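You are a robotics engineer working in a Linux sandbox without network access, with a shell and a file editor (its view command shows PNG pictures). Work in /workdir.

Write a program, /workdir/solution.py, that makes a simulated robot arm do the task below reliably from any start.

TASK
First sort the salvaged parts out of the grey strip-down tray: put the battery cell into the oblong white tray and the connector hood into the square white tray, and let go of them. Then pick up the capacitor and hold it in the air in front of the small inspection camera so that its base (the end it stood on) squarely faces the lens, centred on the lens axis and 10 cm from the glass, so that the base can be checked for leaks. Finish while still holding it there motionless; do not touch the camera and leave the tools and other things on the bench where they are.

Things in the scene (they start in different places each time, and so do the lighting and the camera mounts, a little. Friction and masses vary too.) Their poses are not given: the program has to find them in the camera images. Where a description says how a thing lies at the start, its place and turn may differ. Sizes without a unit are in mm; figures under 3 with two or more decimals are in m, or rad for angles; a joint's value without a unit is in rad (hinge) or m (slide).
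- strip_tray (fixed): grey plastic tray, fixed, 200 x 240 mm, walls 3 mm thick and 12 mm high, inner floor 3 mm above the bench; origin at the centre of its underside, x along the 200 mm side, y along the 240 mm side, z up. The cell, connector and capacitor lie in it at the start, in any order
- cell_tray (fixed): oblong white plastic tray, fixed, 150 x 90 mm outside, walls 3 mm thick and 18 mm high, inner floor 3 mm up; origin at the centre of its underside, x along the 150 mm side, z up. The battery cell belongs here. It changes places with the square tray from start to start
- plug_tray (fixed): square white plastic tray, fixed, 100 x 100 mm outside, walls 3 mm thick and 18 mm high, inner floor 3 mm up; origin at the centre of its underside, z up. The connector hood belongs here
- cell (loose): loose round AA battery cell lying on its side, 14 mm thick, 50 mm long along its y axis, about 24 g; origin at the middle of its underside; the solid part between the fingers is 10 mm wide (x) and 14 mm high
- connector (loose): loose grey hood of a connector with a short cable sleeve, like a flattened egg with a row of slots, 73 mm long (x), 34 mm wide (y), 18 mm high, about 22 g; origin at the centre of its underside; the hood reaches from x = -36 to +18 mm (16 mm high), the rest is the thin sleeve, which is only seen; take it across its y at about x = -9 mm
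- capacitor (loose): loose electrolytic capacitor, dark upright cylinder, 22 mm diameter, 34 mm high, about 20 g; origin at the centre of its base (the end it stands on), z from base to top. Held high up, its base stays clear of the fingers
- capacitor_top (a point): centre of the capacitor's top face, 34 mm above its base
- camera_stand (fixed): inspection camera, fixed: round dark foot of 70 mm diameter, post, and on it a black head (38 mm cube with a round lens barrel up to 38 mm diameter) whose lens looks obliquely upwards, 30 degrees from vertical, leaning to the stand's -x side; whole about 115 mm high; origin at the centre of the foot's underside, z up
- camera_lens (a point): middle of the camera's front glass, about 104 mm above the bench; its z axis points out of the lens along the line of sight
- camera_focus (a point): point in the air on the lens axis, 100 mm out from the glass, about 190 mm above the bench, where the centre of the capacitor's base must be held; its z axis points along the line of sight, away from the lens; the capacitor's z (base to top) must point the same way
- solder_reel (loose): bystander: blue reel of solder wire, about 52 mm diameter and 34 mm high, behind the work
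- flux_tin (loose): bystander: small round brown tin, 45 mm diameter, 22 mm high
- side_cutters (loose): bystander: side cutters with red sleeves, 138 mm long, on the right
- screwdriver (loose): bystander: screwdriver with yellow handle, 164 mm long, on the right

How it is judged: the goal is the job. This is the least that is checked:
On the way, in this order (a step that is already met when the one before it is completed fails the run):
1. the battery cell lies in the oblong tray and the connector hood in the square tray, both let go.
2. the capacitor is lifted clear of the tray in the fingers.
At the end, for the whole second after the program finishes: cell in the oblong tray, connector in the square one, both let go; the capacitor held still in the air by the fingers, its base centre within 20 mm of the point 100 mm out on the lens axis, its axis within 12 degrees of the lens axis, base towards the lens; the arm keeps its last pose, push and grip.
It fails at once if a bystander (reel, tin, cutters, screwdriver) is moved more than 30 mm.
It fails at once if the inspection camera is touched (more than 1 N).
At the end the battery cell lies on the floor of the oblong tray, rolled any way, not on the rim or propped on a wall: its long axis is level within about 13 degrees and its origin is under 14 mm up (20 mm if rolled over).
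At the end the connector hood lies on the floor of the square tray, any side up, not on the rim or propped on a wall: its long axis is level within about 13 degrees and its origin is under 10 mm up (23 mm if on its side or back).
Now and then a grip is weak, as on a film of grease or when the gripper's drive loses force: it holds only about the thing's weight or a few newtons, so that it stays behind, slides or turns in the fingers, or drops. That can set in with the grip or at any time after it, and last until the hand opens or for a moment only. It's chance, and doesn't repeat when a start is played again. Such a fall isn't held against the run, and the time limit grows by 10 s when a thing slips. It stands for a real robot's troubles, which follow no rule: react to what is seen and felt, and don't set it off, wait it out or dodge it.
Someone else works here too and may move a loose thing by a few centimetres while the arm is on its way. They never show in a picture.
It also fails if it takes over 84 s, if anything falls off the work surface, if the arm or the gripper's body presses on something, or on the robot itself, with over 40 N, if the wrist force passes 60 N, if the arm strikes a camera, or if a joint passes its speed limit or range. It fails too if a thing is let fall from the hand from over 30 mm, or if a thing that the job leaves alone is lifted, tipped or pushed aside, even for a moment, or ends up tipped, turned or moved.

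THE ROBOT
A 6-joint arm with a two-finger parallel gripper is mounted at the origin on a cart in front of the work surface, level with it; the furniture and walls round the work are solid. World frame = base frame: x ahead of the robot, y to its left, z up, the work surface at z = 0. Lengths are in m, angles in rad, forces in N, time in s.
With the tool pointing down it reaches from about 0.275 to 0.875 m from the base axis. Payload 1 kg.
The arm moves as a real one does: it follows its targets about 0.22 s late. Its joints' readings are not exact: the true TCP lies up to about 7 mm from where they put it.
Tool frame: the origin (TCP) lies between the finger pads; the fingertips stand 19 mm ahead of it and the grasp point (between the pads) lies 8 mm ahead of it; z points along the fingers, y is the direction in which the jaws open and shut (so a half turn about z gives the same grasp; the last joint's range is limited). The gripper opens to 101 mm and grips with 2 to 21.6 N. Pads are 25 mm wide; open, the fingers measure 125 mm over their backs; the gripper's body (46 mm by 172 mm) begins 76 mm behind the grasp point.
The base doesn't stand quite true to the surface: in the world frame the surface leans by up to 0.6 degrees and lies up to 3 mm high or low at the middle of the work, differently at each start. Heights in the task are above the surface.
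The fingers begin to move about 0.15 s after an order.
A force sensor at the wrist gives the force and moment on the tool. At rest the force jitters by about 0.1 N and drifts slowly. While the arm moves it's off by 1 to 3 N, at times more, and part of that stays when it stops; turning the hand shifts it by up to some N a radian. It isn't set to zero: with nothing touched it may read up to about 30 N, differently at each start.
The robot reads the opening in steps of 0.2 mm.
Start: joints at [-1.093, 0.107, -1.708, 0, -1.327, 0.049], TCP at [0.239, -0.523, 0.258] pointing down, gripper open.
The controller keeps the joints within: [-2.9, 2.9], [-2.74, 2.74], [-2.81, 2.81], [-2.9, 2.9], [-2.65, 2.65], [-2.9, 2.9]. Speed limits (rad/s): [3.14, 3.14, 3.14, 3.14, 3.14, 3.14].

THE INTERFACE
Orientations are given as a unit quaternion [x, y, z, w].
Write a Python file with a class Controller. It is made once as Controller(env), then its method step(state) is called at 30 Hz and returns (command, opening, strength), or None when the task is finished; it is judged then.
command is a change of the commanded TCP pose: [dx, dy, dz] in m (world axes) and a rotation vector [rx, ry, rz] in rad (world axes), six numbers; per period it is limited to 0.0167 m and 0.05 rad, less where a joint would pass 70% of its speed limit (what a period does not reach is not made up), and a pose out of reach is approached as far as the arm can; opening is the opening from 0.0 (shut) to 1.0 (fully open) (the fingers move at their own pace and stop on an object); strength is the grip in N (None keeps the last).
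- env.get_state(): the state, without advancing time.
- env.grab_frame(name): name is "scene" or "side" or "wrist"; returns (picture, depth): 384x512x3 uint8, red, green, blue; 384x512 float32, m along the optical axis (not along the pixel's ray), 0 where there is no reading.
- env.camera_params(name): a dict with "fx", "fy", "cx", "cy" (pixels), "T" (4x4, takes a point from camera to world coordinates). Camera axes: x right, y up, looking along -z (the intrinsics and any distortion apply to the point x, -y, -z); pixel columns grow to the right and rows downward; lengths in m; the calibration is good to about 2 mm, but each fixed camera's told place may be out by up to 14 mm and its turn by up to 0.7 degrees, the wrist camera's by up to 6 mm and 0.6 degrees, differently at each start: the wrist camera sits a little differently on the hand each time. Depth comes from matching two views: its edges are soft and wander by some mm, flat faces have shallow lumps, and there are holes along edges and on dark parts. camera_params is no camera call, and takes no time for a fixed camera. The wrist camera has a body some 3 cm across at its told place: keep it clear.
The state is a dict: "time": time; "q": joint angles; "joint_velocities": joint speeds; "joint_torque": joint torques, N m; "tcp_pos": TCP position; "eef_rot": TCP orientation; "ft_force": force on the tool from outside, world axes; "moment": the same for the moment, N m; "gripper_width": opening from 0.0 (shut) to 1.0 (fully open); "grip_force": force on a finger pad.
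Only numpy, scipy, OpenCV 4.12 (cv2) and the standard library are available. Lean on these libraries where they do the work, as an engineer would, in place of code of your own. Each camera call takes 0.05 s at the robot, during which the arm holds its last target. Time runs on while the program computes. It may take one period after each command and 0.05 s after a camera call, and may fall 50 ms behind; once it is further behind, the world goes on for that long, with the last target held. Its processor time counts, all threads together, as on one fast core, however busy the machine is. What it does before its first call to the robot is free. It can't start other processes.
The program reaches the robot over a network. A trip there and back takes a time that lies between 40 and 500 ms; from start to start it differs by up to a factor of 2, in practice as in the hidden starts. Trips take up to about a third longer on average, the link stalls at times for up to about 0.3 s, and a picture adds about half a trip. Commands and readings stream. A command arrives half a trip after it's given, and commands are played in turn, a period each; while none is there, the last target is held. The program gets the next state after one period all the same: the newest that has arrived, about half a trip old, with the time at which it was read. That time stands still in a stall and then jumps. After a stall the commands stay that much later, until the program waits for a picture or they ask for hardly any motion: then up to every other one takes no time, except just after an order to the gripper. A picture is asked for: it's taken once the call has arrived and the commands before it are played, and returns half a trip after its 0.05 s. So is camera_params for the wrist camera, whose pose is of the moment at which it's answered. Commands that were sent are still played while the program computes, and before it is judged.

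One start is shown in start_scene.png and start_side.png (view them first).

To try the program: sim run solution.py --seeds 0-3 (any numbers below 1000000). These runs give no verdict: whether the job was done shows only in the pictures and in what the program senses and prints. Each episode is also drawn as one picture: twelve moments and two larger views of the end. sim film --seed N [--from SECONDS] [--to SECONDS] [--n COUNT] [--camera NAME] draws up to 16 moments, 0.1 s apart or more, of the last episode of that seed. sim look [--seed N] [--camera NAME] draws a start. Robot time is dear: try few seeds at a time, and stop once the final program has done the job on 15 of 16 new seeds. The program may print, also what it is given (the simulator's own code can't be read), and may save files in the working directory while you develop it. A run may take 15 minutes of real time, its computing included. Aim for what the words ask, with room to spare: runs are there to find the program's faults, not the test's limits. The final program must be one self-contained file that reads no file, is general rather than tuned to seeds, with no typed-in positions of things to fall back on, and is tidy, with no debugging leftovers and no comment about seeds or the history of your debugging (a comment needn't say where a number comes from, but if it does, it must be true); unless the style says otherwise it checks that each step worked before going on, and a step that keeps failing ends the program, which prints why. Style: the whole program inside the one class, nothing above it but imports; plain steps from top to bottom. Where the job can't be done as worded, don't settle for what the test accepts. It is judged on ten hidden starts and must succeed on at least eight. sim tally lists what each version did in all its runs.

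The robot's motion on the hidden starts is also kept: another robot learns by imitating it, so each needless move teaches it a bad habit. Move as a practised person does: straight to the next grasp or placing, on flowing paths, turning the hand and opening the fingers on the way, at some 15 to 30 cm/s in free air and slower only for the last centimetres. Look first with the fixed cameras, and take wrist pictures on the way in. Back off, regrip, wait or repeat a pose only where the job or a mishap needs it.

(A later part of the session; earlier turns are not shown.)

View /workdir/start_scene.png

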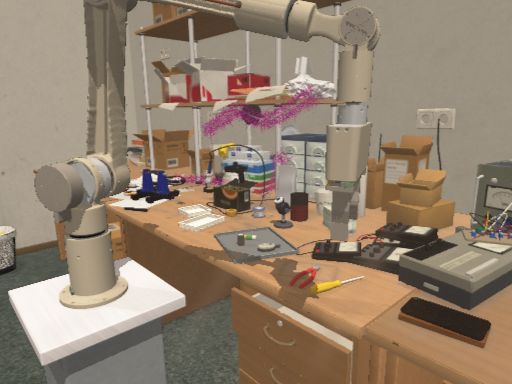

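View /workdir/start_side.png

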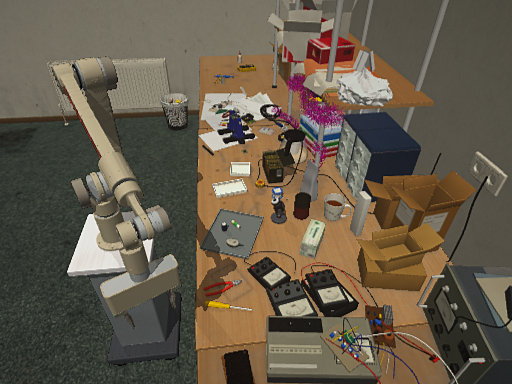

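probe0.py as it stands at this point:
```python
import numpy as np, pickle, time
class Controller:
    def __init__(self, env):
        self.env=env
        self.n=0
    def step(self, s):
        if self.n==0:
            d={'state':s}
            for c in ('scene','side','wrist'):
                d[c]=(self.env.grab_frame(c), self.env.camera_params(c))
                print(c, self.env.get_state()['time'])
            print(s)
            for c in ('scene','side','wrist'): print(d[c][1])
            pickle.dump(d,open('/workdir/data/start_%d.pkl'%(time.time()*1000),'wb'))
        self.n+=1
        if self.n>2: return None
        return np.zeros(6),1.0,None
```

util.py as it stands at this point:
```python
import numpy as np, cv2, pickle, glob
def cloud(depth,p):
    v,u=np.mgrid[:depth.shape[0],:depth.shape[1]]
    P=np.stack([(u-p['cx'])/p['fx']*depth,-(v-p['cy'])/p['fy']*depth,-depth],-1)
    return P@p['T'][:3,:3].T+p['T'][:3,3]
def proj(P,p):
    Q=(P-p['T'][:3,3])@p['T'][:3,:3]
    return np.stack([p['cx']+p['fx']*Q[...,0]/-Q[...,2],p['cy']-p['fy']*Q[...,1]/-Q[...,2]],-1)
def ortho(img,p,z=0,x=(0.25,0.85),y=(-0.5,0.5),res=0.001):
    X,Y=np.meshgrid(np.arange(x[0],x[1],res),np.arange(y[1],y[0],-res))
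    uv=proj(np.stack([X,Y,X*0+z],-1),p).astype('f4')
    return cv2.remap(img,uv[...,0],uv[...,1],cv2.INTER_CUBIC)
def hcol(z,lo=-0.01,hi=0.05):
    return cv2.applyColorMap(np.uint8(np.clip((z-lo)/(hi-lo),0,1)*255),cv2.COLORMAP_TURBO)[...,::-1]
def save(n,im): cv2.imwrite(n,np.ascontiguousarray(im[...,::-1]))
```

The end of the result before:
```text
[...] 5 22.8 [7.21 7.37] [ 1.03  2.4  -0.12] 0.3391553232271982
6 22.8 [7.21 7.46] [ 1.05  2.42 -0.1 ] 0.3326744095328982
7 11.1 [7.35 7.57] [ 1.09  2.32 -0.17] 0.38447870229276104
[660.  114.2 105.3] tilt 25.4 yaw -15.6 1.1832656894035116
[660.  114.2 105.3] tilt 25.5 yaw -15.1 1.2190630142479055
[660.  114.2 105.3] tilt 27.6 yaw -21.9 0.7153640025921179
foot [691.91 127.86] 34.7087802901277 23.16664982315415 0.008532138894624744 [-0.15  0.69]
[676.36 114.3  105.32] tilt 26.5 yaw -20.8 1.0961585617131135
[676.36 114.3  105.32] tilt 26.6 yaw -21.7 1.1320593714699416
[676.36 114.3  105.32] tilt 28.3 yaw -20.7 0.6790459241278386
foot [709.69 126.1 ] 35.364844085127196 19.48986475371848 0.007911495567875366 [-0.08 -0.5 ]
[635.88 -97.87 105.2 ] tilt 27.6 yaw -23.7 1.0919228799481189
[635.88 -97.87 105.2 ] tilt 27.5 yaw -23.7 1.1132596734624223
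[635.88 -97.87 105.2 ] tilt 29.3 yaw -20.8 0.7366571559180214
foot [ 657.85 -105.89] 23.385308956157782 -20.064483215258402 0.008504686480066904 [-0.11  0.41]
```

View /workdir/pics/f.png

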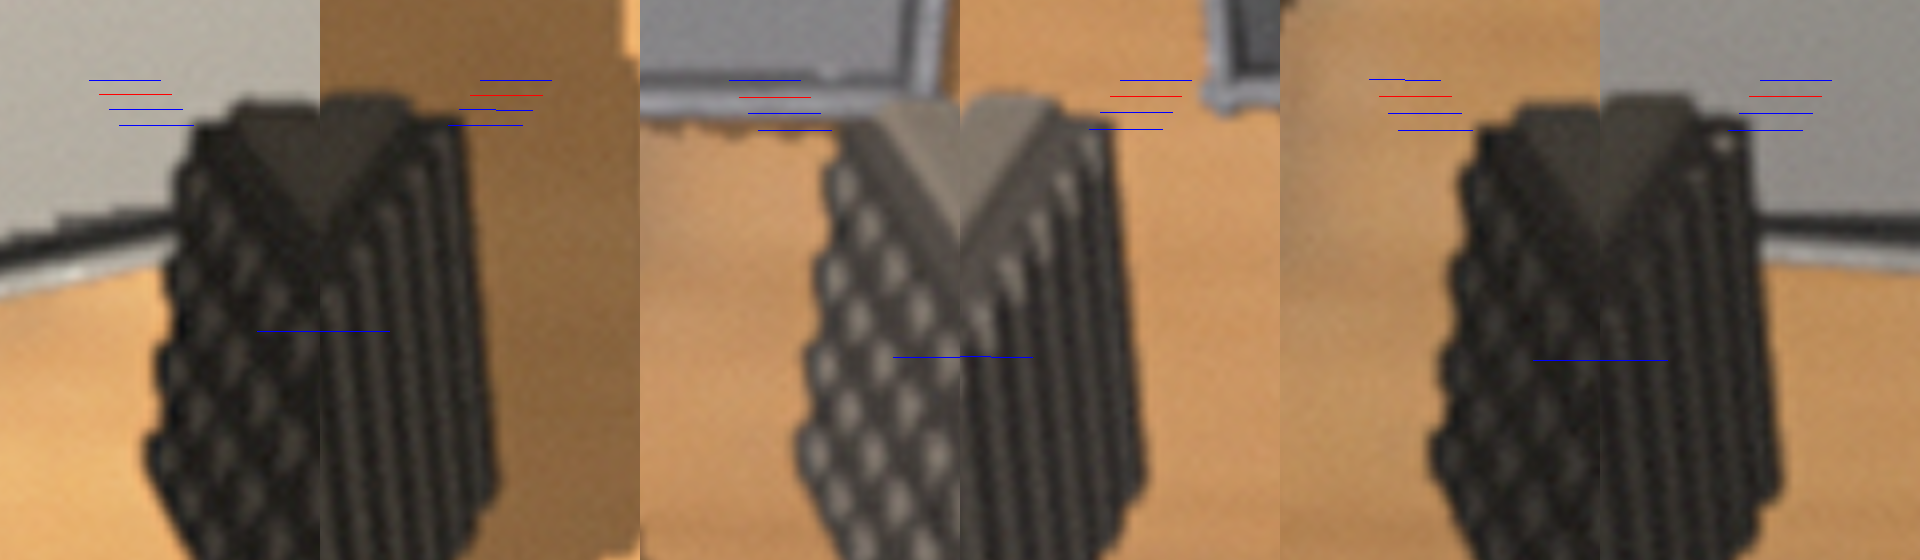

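```bash
cd /workdir; cat > probe0.py <<'E'
import numpy as np, pickle, uuid
class Controller:
    def __init__(self, env):
        self.env=env
    def step(self, s):
        d=[dict(cam=c,f=self.env.grab_frame(c),p=self.env.camera_params(c),s1=self.env.get_state(),s2=self.env.get_state()) for c in ('scene','side','wrist')]
        n='/workdir/data/p0_%s.pkl'%uuid.uuid4().hex[:8]
        pickle.dump(dict(pics=d),open(n,'wb')); print(n)
        return None
E
sim run probe0.py --seeds 3,4,6,7,8,10,13,14,15,17 2>&1 | tee p0.txt | grep -v peaks | head -50
```

```text
seed 3: ran (1.78 s)
  printed:
    /workdir/data/p0_81956946.pkl
seed 4: ran (1.87 s)
  printed:
    /workdir/data/p0_60a0266f.pkl
seed 6: ran (1.96 s)
  printed:
    /workdir/data/p0_4998a07a.pkl
seed 7: ran (1.77 s)
  printed:
    /workdir/data/p0_a85274ef.pkl
seed 8: ran (1.87 s)
  printed:
    /workdir/data/p0_dd93cba8.pkl
seed 10: ran (1.87 s)
  printed:
    /workdir/data/p0_71d90721.pkl
seed 13: ran (1.9 s)
  printed:
    /workdir/data/p0_2cefd0ba.pkl
seed 14: ran (2.01 s)
  printed:
    /workdir/data/p0_71d3c7c2.pkl
seed 15: ran (1.87 s)
  printed:
    /workdir/data/p0_2aa26941.pkl
seed 17: ran (1.92 s)
  printed:
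    /workdir/data/p0_547a2a3d.pkl
10 run
```

```bash
cd /workdir; cat > v.py <<'E'
from util import *
np.set_printoptions(precision=3,suppress=True,linewidth=200)
fs=sorted(glob.glob('data/p0*'))+sorted(glob.glob('data/p1*'))
A=[];B=[]
for f in fs:
    d=pickle.load(open(f,'rb'))['pics']
    (im,de),p=d[1]['f'],d[1]['p']
    P=cloud(de,p);r=np.hypot(P[...,0],P[...,1])
    hsv=cv2.cvtColor(im,cv2.COLOR_RGB2HSV)
    m=(de>0)&(r<0.875)&(r>0.275)&(abs(P[...,2])<0.04)&(P[...,0]>0.3)
    Q=P[m];M=np.c_[Q[:,:2],np.ones(len(Q))];k=np.ones(len(Q),bool)
    for t in (.02,.01,.007,.005): c=np.linalg.lstsq(M[k],Q[k,2],rcond=None)[0];k=abs(M@c-Q[:,2])<t
    print(f,c,np.median(im[m],0),np.median(hsv[m],0),np.std((M@c-Q[:,2])[k]))
    o=ortho(im,p,z=c@[.5,.1,1],x=(0.3,0.85),y=(-0.3,0.7),res=0.002)
    A.append(o)
    f32=o.astype('f4')+1;w=np.median(im[m],0)
    ch=np.log(f32[...,0]/f32[...,2])/np.log(w[0]/w[2])
    B.append(hcol(ch,-0.5,1.5))
save('pics/f.png',np.vstack([np.hstack(A[:7]),np.hstack(B[:7]),np.hstack(A[6:]),np.hstack(B[6:])]))
C=[]
for f in fs:
    d=pickle.load(open(f,'rb'))['pics']
    col=[]
    for j in (1,0):
        (im,de),p=d[j]['f'],d[j]['p']
        u,v=proj(np.array([0.67,0.02,0.07]),p).astype(int)
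        P=cloud(de,p);h=hcol(P[...,2],-0.02,0.14).copy();h[de==0]=0
        sl=np.s_[v-35:v+35,u-25:u+25] if j else np.s_[v-25:v+25,u-25:u+25]
        col+=[cv2.resize(x[sl],None,fx=5,fy=5,interpolation=cv2.INTER_NEAREST) for x in (im,h)]
    C.append(np.vstack(col))
save('pics/s.png',np.hstack(C[:8]))
E
python3 v.py
```

View /workdir/pics/f.png

View /workdir/pics/s.png

```text
data/p0_2aa26941.pkl [ 0.003  0.009 -0.005] [168. 128.  79.] [ 17. 130. 168.] 0.002560703626078335
data/p0_2cefd0ba.pkl [-0.008  0.005  0.013] [182. 141.  92.] [ 17. 122. 182.] 0.0026104153160441913
data/p0_4998a07a.pkl [0.006 0.004 0.011] [169. 129.  85.] [ 16. 123. 169.] 0.0025719229824578576
data/p0_547a2a3d.pkl [ 0.006  0.003 -0.006] [162. 116.  68.] [ 16. 144. 162.] 0.0025875401281531822
data/p0_60a0266f.pkl [-0.006  0.006  0.01 ] [170. 129.  81.] [ 16. 128. 170.] 0.0026050570897898483
data/p0_71d3c7c2.pkl [ 0.016 -0.004 -0.012] [157. 116.  72.] [ 16. 134. 157.] 0.0025975925156139033
data/p0_71d90721.pkl [-0.     0.012  0.006] [161. 121.  76.] [ 16. 131. 161.] 0.002586895359651187
data/p0_81956946.pkl [ 0.02  -0.007 -0.024] [163. 124.  80.] [ 16. 125. 163.] 0.0025863063701193185
data/p0_a85274ef.pkl [0.006 0.012 0.001] [201. 158. 103.] [ 17. 118. 201.] 0.0025688113207572778
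data/p0_dd93cba8.pkl [-0.004 -0.006 -0.   ] [199. 150.  89.] [ 16. 135. 200.] 0.0025654339415300364
data/p1_1799214268337.pkl [0.005 0.016 0.004] [201. 149.  91.] [ 16. 135. 202.] 0.0025787916547507935
data/p1_1799214281398.pkl [ 0.015 -0.001 -0.003] [155. 119.  79.] [ 16. 123. 156.] 0.002592143302935648
data/p1_1799214293104.pkl [ 0.016  0.015 -0.001] [179. 141.  91.] [ 17. 123. 179.] 0.002532703850764086
```

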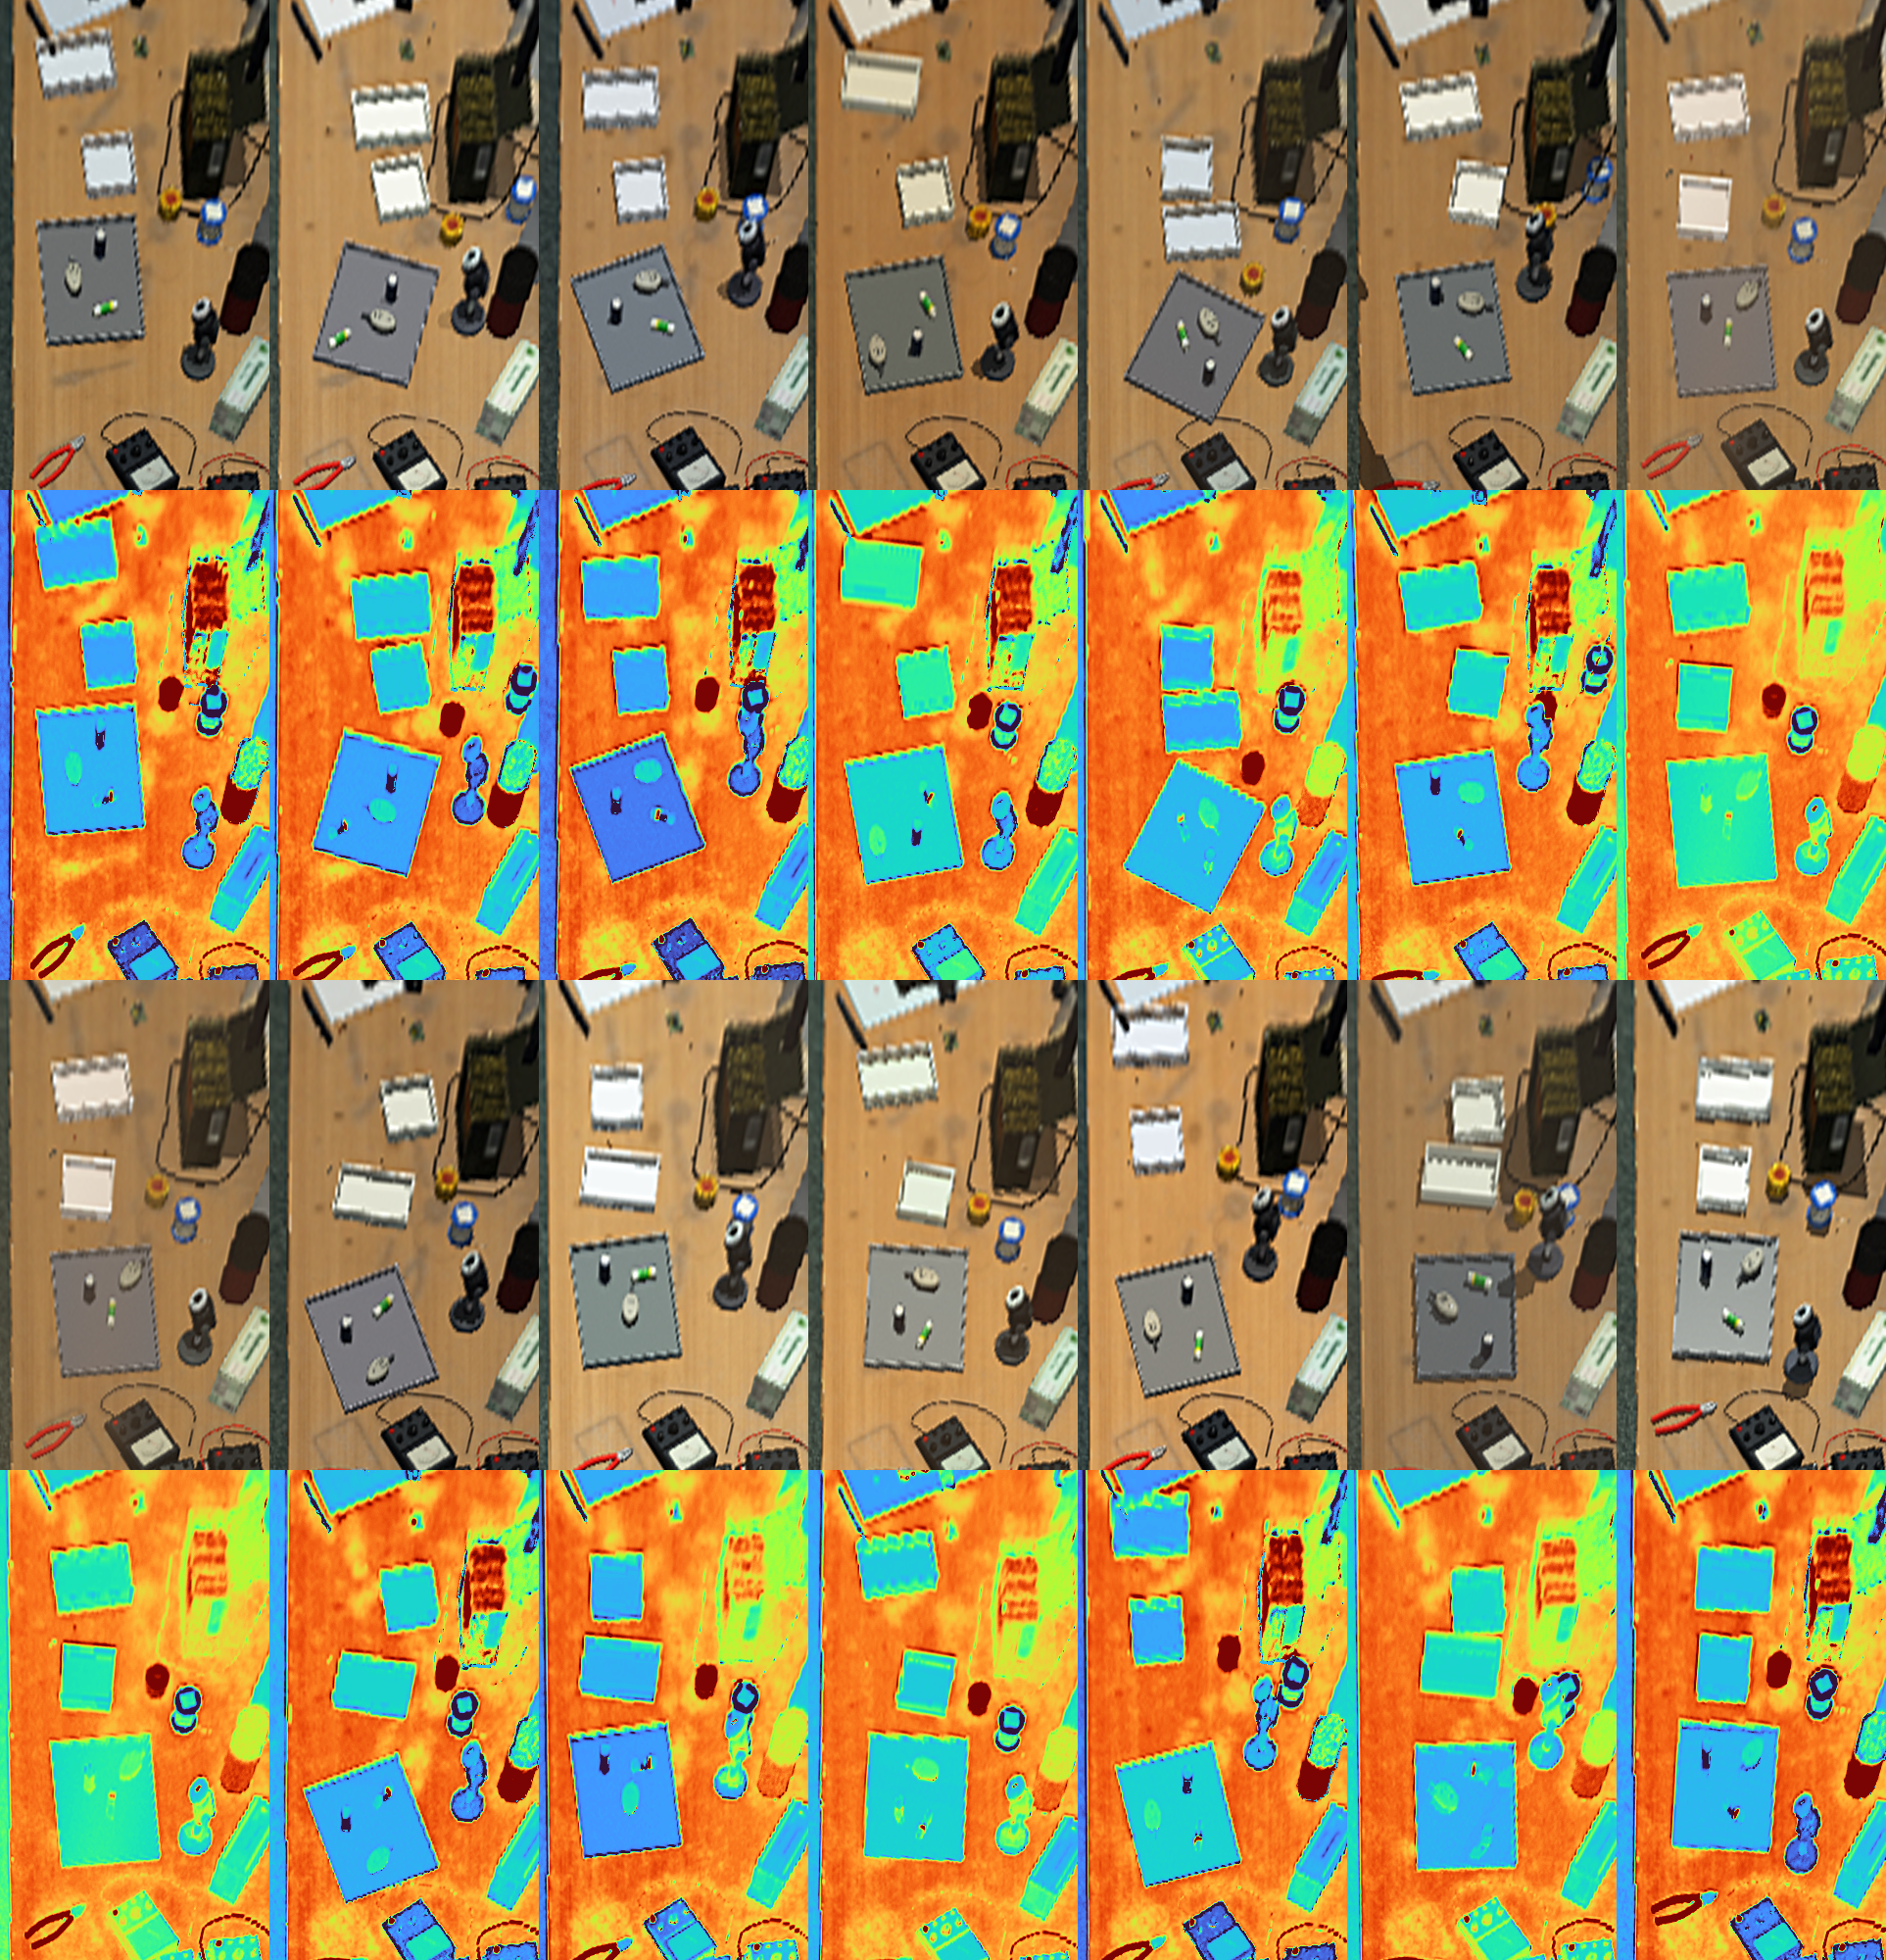

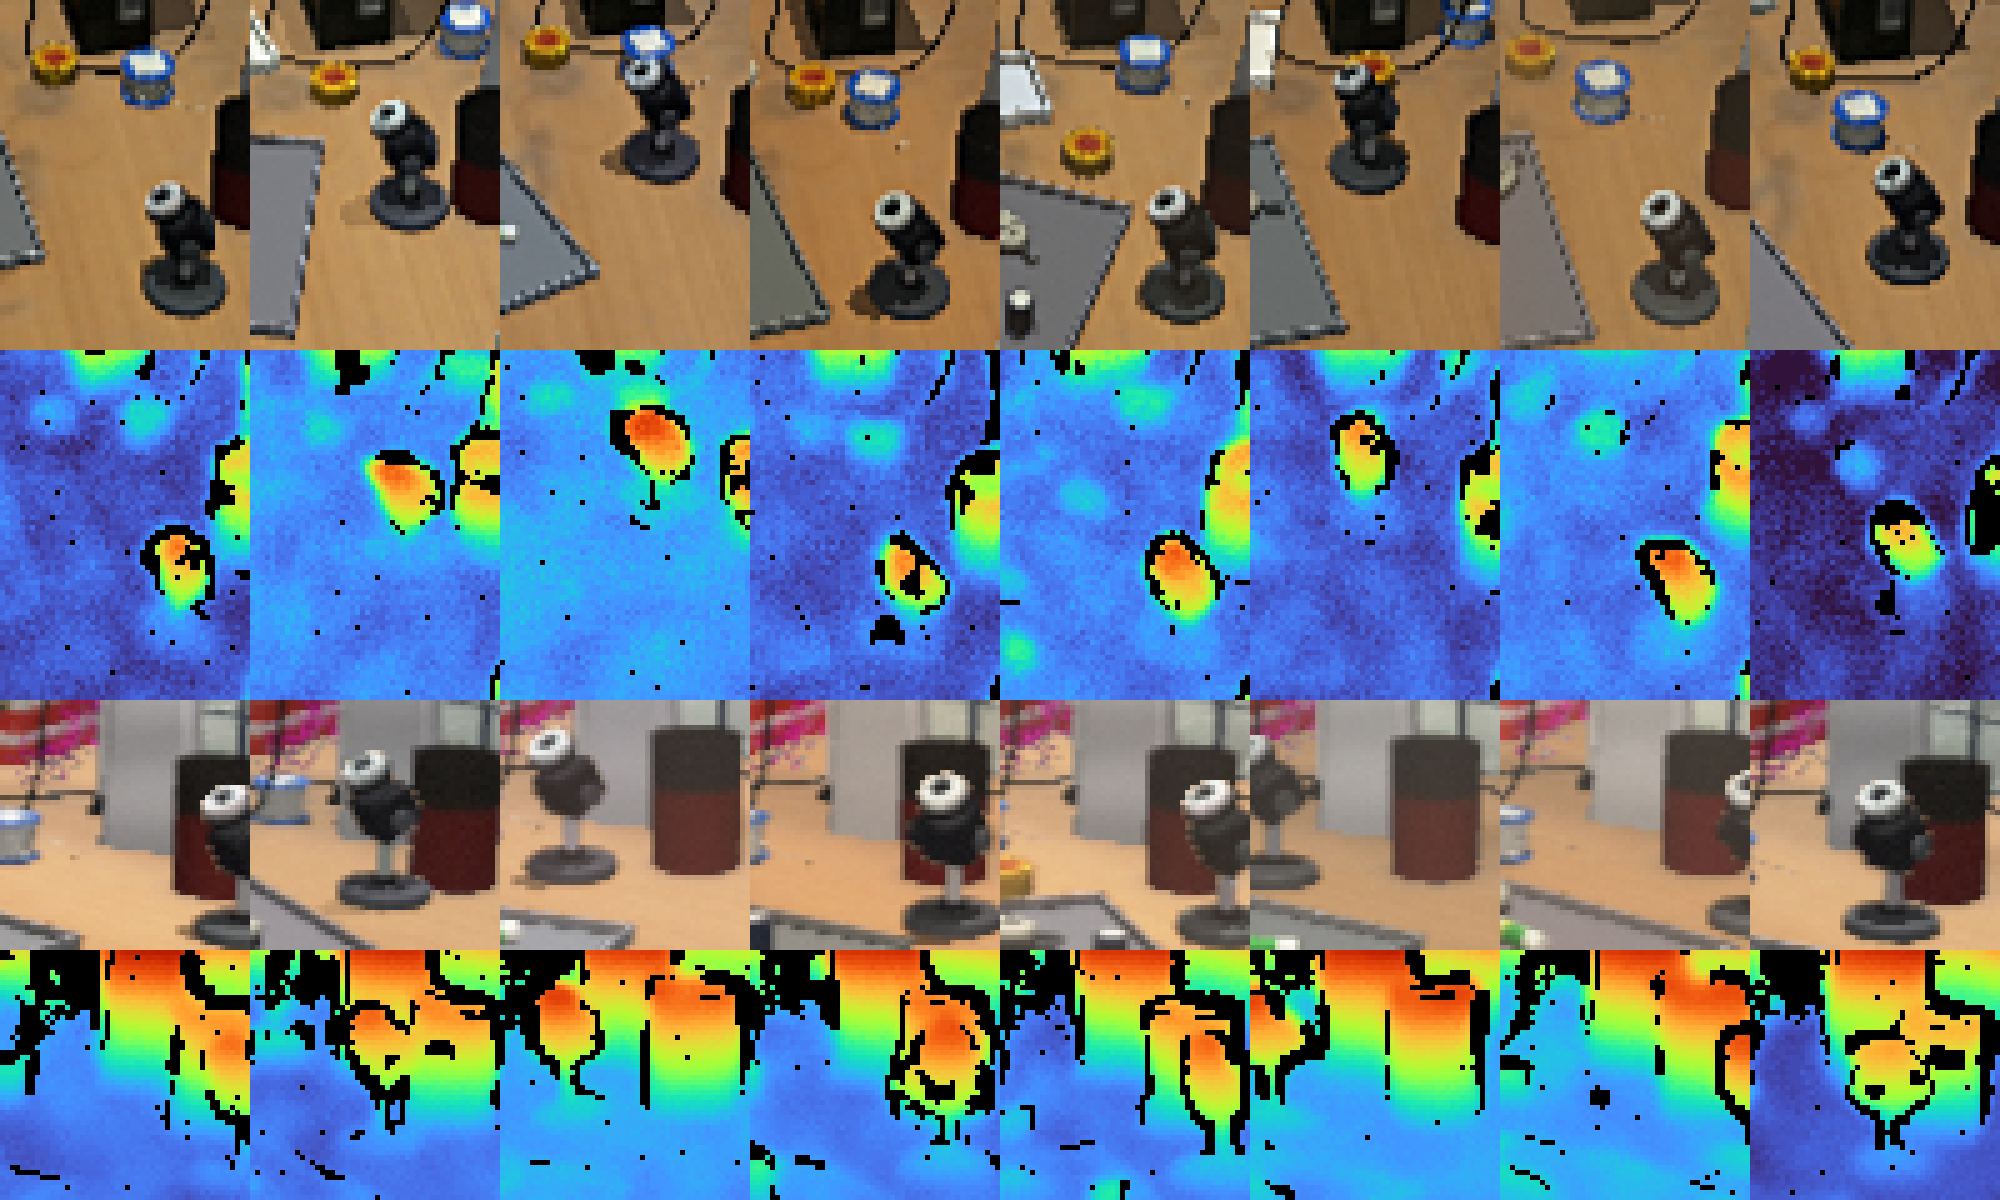

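```bash
cd /workdir; cat > v.py <<'E'
from util import *
from scipy.spatial.transform import Rotation as R
np.set_printoptions(precision=1,suppress=True,linewidth=220)
def H(s):
    M=np.eye(4);M[:3,:3]=R.from_quat(s['eef_rot']).as_matrix();M[:3,3]=s['tcp_pos'];return M
ims=[]
for f in sorted(glob.glob('data/p1*')):
    d=pickle.load(open(f,'rb'));k=d['pics'][3]
    M=np.linalg.inv(H(k['s2']))@k['p']['T'];p=dict(k['p'])
    zs=[]
    for j in (3,4,5):
        k=d['pics'][j];p['T']=H(k['s1'])@M;im,de=k['f'];P=cloud(de,p)
        m=(de>0)&(np.hypot(P[...,0]-0.5,P[...,1])<0.06)&(P[...,2]<0.02);zs.append(np.median(P[m,2])*1000)
    k=d['pics'][4]
    print(np.array(zs),[(round(k[s]['time'],3),round(k[s]['tcp_pos'][2]*1000,1)) for s in ('s0','s1','s2')],'pic z',k['s1']['tcp_pos'][2]*1000+zs[2]-zs[1], k['s1']['joint_velocities']*100,(k['s2']['q']-k['s1']['q'])*1000)
    k=d['pics'][5];p['T']=H(k['s1'])@M;im,de=k['f'];P=cloud(de,p)[de>0];P=P[P[:,2]<0.06]
    ij=np.floor((P[:,:2]-[0.38,-0.14])/0.002).astype(int);m=((ij>=0)&(ij<140)).all(1);i=ij[m,1]*140+ij[m,0]
    n=np.bincount(i,minlength=19600);h=(np.bincount(i,P[m,2],19600)/np.maximum(n,1)).reshape(140,140)-zs[2]/1000
    c=hcol(h,-0.004,0.036).copy();c[n.reshape(140,140)==0]=0
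    ims.append(cv2.resize(c,None,fx=5,fy=5,interpolation=cv2.INTER_NEAREST))
    if f.endswith('3104.pkl'): hh=h
save('pics/f.png',np.hstack(ims))
from scipy import ndimage as N
l,n=N.label(hh>0.005)
np.set_printoptions(threshold=100000)
for s in N.find_objects(l):
    a=hh[s]
    if 50<a.size<1200: print((np.clip(a,0,1)*1000).round().astype(int))
E
python3 v.py
```

View /workdir/pics/f.png

```text
[ -2.1 -17.5  -2.1] [(5.558, np.float64(166.9)), (5.733, np.float64(133.7)), (5.808, np.float64(126.7))] pic z 148.98445601203994 [ -4.7   9.9 -17.    0.2  23.8  -4.1] [-2.7  5.1 -9.2  0.  14.5 -2.6]
[ -3.8 -18.1  -3.8] [(5.383, np.float64(174.4)), (5.525, np.float64(147.7)), (5.583, np.float64(141.3))] pic z 161.98226079839614 [ -5.3   9.6 -18.8   0.2  25.   -5.1] [-2.4  4.3 -8.7  0.2 12.4 -2.3]
[ -0.4 -14.6  -0.4] [(5.408, np.float64(170.5)), (5.558, np.float64(142.1)), (5.617, np.float64(135.7))] pic z 156.2711993540349 [ -4.8   9.5 -18.5  -0.   25.2  -5.1] [-2.4  4.5 -8.5  0.2 12.4 -2.3]
[[0 0 0 2 6 5]
 [0 0 0 5 7 0]
 [0 0 4 7 7 0]
 [0 1 5 8 8 0]
 [0 3 6 8 8 0]
 [0 6 7 8 8 0]
 [0 6 7 8 8 0]
 [0 7 8 8 8 0]
 [2 7 8 9 8 0]
 [3 6 8 9 8 0]
 [4 7 8 8 8 0]
 [5 7 8 9 8 0]
 [4 7 8 9 8 0]
 [2 7 8 8 8 0]
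 [1 7 8 8 8 0]
 [0 5 7 8 8 0]
 [0 2 6 8 8 0]
 [0 0 4 8 8 0]
 [0 0 2 7 7 0]
 [0 0 0 5 7 0]
 [0 0 0 3 6 5]]
[[ 0  7  8  9 12 12 20 26  0  0  0]
 [ 4  7  6  4  4  4  6  7  6 14  7]
 [ 4  7  6  3  0  0  0  0  1  2  1]
 [ 6  0  6  3  0  0  0  0  0  0  0]
 [ 6  0  8  4  0  0  0  0  0  0  0]
 [ 5  7  8  5  2  0  0  0  0  0  0]
 [ 4  6  8  7  3  0  0  0  0  0  0]
 [ 4  5  6  7  4  0  0  0  0  0  0]
 [ 2  4  6  7  4  0  0  0  0  0  0]
 [ 2  5  5  6  4  0  0  0  0  0  0]
 [ 3  5  6  7  5  1  0  0  1  1  0]
 [ 3  0  6  7  4  0  0  0  0  0  0]
 [ 2  5  5  8  5  0  0  0  0  0  0]
 [ 2  4  5  7  5  3  0  0  0  0  0]
 [ 1  0  5  6  7  3  0  0  0  0  0]
 [ 1  4  5  6  6  3  0  0  0  0  0]
 [ 1  4  5  7  8  3  0  0  0  0  0]
 [ 1  0  5  7  6  3  0  0  0  0  0]
 [ 0  3  0  7  5  3  0  0  0  1  0]
 [ 1  1  5  6  5  1  0  1  0  0  0]]
[[ 0  0  0  0  0  0  0  0  0  0  0  0  0  0  0  1  3  7  8 10  7  4  1  0]
 [ 0  0  0  0  0  0  0  0  0  0  0  0  0  0  1  2  5  8 12 13 13 11  5  0]
 [ 0  0  0  0  0  0  0  0  0  0  0  0  0  1  2  5  9 11 13 14 14 13  8  2]
 [ 0  0  0  0  0  0  0  0  0  0  0  1  2  3  6  9 11 13 14 14 15 14 10  2]
 [ 0  1  0  0  0  0  0  0  0  0  1  2  5  7  9 11 13 14 14 14 14 14 12  6]
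 [ 0  0  0  0  0  0  0  0  0  1  2  5  8 11 12 13 14 14 14 14 14 13 11  5]
 [ 0  0  0  0  0  0  0  0  0  2  6  9 11 13 14 14 14 14 14 13 13 10  4  0]
 [ 0  0  0  0  0  0  0  1  2  4  7 11 13 14 15 14 14 14 13 12  8  4  0  0]
 [ 1  0  0  0  0  1  2  4  6  7 10 13 14 15 14 14 14 13 11  6  2  0  0  0]
 [ 0  0  0  1  2  4  6  9 10 12 13 14 14 14 14 14 13 10  4  0  0  0  1  0]
 [ 0  0  0  1  3  7 10 12 13 14 14 14 14 14 13 13 10  4  0  0  0  0  0  0]
 [ 0  0  1  4  6  9 12 13 14 14 14 14 14 12 11  7  2  0  0  0  0  0  0  0]
 [ 0  1  3  5  8 11 13 14 15 14 14 14 12 10  5  0  0  0  0  0  0  0  0  0]
 [ 2  4  7  8 11 13 14 15 15 14 13 12 10  4  0  0  0  0  0  0  0  0  0  0]
 [ 6  9 12 13 14 14 14 14 15 13 12 10  4  0  0  0  0  0  0  0  0  0  0  0]
 [ 9 11 13 14 14 14 14 14 13 12  9  5  0  0  0  0  0  0  0  0  0  0  0  0]
 [ 6  9 12 13 14 13 13 12  8  6  3  0  0  0  0  0  0  0  0  0  0  0  0  0]
 [ 2  4  7 11 13 13 11  6  2  0  0  0  0  0  0  0  0  0  0  0  0  0  0  1]
 [ 0  1  4  7 10 10  5  1  0  0  0  0  0  0  0  0  0  0  0  0  0  0  0  0]
 [ 0  0  2  5  6  4  1  0  0  0  0  0  0  0  0  0  0  0  0  0  0  0  0  0]]
[[ 3  0  7  5  3  0  0  0  0  0  0  0  0]
 [ 0  6  7  7  4  0  0  0  0  0  0  0  0]
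 [ 3  6  7  8  4  1  0  0  0  0  0  0  0]
 [ 4  6  8  7  4  0  0  0  0  0  0  0  0]
 [ 4  6  8  8  5  0  0  0  0  0  0  0  0]
 [ 0  6  7  8  4  0  0  0  0  0  0  0  0]
 [ 0  5  8  9  4  0  0  0  0  0  0  1  0]
 [ 3  0  7  8  5  1  0  0  0  0  0  0  1]
 [ 3  5  7  8  5  2  0  0  0  0  0  0  0]
 [ 2  3  5  7  6  3  0  0  0  0  0  0  1]
 [ 1  3  5  7  7  3  0  0  0  0  0  1  0]
 [ 1  3  0  6  8  4  0  0  0  0  1  1  0]
 [ 1  3  0  6  8  4  0  0  0  0  0  0  0]
 [ 1  4  0  6  7  6  0  0  0  0  0  0  0]
 [ 2  0  5  7  8  5  1  0  0  0  0  0  0]
 [ 2  3  6  8  9  5  1  0  0  0  0  0  0]
 [ 3  3  6  8  8  4  0  1  0  0  0  0  0]
 [ 2  3  5  7  8  5  1  0  0  0  0  1  0]
 [ 1  3  5  6  8  4  0  0  0  0  0  1  1]
 [ 0  2  4  6  8  6  5  7 12 11  8 29 18]
 [ 2  5  9  6 21 11 22  0  0  0  0  0  0]
 [13 18 22 25  0  0  0  0  0  0  0  0  0]]
[[ 3  6  6  4  0  0  0  0  0  0  0  0  0  0  0  0  0  0  0  1  0  1  1  0  0  0  0  0  0]
 [ 5  7 10  8  4  0  0  0  0  0  0  0  0  0  0  1  0  0  1  1  1  0  0  0  0  0  0  0  0]
 [ 4  6  9 10  9  5  0  0  0  0  0  0  0  0  0  0  0  0  0  1  1  0  0  0  0  0  0  0  0]
 [ 2  4  7  9 11  9  4  2  0  0  0  0  0  0  0  0  0  0  0  0  0  0  0  0  0  0  0  0  0]
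 [ 1  2  6  8 10 11 10  6  2  0  0  0  0  0  0  0  0  0  0  0  0  0  0  0  0  0  0  0  0]
 [ 1  1  3  6  8 10 11 11  6  5  6  6  6  6  5  5  1  0  0  1  0  0  0  0  0  0  0  0  0]
 [ 1  1  2  3  6  9 11 12 13 13 14 15 14 14 14 11  9  8  6  1  0  0  0  0  0  0  0  0  0]
 [ 1  0  1  2  4  7 10 13 15 16 16 16 16 17 16 16 16 14  9  7  2  0  0  0  0  0  0  0  0]
 [ 0  0  0  1  3  6 10 15 16 17 17 17 16 17 16 16 16 16 16 14  9  4  0  0  0  0  0  0  0]
 [ 0  0  0  0  2  5 11 16 16 17 17 17 17 17 16 16 16 16 17 16 15  9  3  0  0  0  0  0  0]
 [ 0  0  0  0  2  8 13 16 16 17 17 17 17 17 17 17 17 17 16 17 16 15  9  4  0  0  0  0  0]
 [ 0  0  1  1  2  8 13 16 17 17 17 17 17 17 16 17 17 17 17 17 17 16 15  9  2  0  0  0  0]
 [ 0  0  0  1  3  8 13 17 17 16 17 17 16 16 16 17 17 17 17 17 17 16 16 15  6  0  0  0  0]
 [ 0  0  1  0  3 10 14 16 17 16 16 17 16 16 16 16 17 17 17 17 17 16 16 16 11  1  0  0  0]
 [ 0  0  0  0  4  9 13 15 16 16 16 17 17 16 16 16 17 17 17 16 16 17 16 16 16  5  0  0  0]
 [ 0  0  0  1  4  8 12 16 16 16 16 17 17 17 17 17 17 17 17 16 16 17 16 17 16  7  1  0  0]
 [ 0  0  1  0  3  6 11 15 16 16 17 17 16 17 17 17 17 17 17 16 16 17 16 17 16 13  5  0  0]
 [ 0  1  0  0  2  5 10 13 16 16 17 17 16 17 16 17 17 17 17 16 17 17 17 17 16 16  9  2  0]
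 [ 0  0  0  0  1  5  9 12 14 16 16 17 17 17 17 17 17 17 17 16 16 17 16 17 16 16 15  6  0]
 [ 0  1  0  0  1  4  7 10 12 14 16 17 17 17 17 17 16 16 17 16 17 17 17 17 17 16 16 10  0]
 [ 0  0  1  0  1  3  6  8  9 13 15 16 17 16 17 17 17 16 17 17 17 17 17 17 16 16 16 12  1]
 [ 0  0  0  0  0  2  4  5  8 10 13 15 16 17 17 17 17 17 17 17 17 18 17 17 17 17 16 15  3]
 [ 0  0  0  0  0  1  2  4  6  9 11 13 15 16 17 17 17 17 17 17 18 18 17 17 17 16 16 15  6]
 [ 0  0  0  0  0  0  1  1  4  6  9 12 14 15 16 17 17 17 17 17 17 17 17 16 17 17 16 15  5]
 [ 0  0  0  0  0  0  0  1  3  5  7  9 12 13 14 16 16 16 17 16 17 17 17 16 17 17 17 14  4]
 [ 0  0  1  0  0  1  1  0  1  2  4  8  9 10 11 14 15 16 16 17 17 16 16 16 17 16 16 13  5]
 [ 0  0  0  0  1  0  0  0  0  1  3  5  7  8  9 11 12 14 16 16 16 16 17 16 16 16 13  9  3]
 [ 0  0  1  0  0  0  0  0  0  0  0  2  3  5  6  8 10 12 13 15 15 15 15 16 15 14 11  7  2]
 [ 0  0  0  0  0  0  0  0  0  0  0  1  1  2  4  6  9  9 10 11 12 13 13 14 12 11  9  5  1]
 [ 0  0  0  0  0  0  0  0  0  0  0  0  0  0  1  3  4  5  8  0 10 10 11 11  9  8  6  3  0]
 [ 0  0  0  1  0  0  0  0  0  0  0  0  0  0  0  1  2  3  6  5  6  6  8  6  5  4  2  1  0]]
[[ 1  0  0  0  0  0  0  0  0  0  0  0  7 14 16  7  0  0  0  0]
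 [ 0  0  1  1  0  0  0  0  0  2  7 10 13 15 21 20  5  0  0  0]
 [ 0  0  0  0  0  0  0  1  9 16 25 32 33 26 16 16 19  0  0  1]
 [ 0  0  0  0  0  1  3  7 23 29 32 34 34 34 34 31 17 21  0  0]
 [ 0  0  0  0  3  7 19 26 29 33 34 35 35 35 34 34 21 19 19  0]
 [ 0  0  1  5  8 17 23 29 33 34 34 34 34 34 35 34 34 15 20  0]
 [ 0  2  5 11 16  0 28 30 33 34 35 34 34 35 35 34 34 29 19  7]
 [ 2  6 11 16 21  0 29 30 33 33 34 34 34 35 35 34 34 25 17  7]
 [ 5 10  0  0 22 25 28  0 31 32 34 34 34 34 34 34 34 20 13  0]
 [ 8 13  0  0  0  0 25  0 29 31 33 34 34 34 35 34 33 13  4  0]
 [ 0 14  0  0 21 22 25 27 28 30 32 33 34 34 33 31 19  6  0  0]
 [10  0  0 16 19  0  0 25 26 28 29 31 32 31 31 23  6  1  0  0]
 [ 0 11  0 14  0 21 21 24 25  0 27 29 28 27 19  6  2  1  0  0]
 [ 0  9 11 15  0 20  0  0 23 25 25 26 24 12  4  1  0  0  0  0]
 [ 6  0  0  0  0 18 18 21 21 21  0  0  9  7  1  0  0  0  0  0]
 [ 6  0 10 13 14 15 16  0 19  0 15  8  4  0  0  0  0  0  0  1]
 [ 5  7 10 11 12  0 14 14  0 12 10  3  0  0  1  0  0  0  0  0]
 [ 5  6  8  0  8 11 11 12 11  8  2  0  1  1  0  0  0  0  0  0]
 [ 4  5  6  5  6  8  0  0  5  2  0  0  0  0  0  0  0  0  0  0]]
[[ 0 10  6  4  1]
 [ 6  6  6  5  0]
 [ 4  6  6  4  0]
 [ 5  5  7  5  2]
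 [ 0  5  7  5  2]
 [ 4  0  7  5  1]
 [ 3  6  7  5  3]
 [ 3  5  7  5  1]
 [ 2  0  6  4  2]
 [ 2  0  6  4  3]
 [ 3  0  6  4  5]
 [ 3  5  8  6  3]
 [ 0  6  7  5  4]
 [ 2  6  7  6  4]
 [ 2  6  7  6  4]
 [ 0  6  7  6  4]
 [ 3  6  8  7  3]
 [ 5  7  9  7  3]
 [ 5  0  8  6  3]
 [ 5  6  7  5  5]
 [ 4  6  8  5  5]
 [ 2  5  7  6  5]
 [ 4  5  6  8  4]
 [ 2  4  7  7  5]
 [ 0  4  6  7  5]
 [ 2  3  6  8  5]
 [ 0  3  5  8  6]
 [ 1  4  5  7  7]
 [ 2  4  6  8  8]]
```

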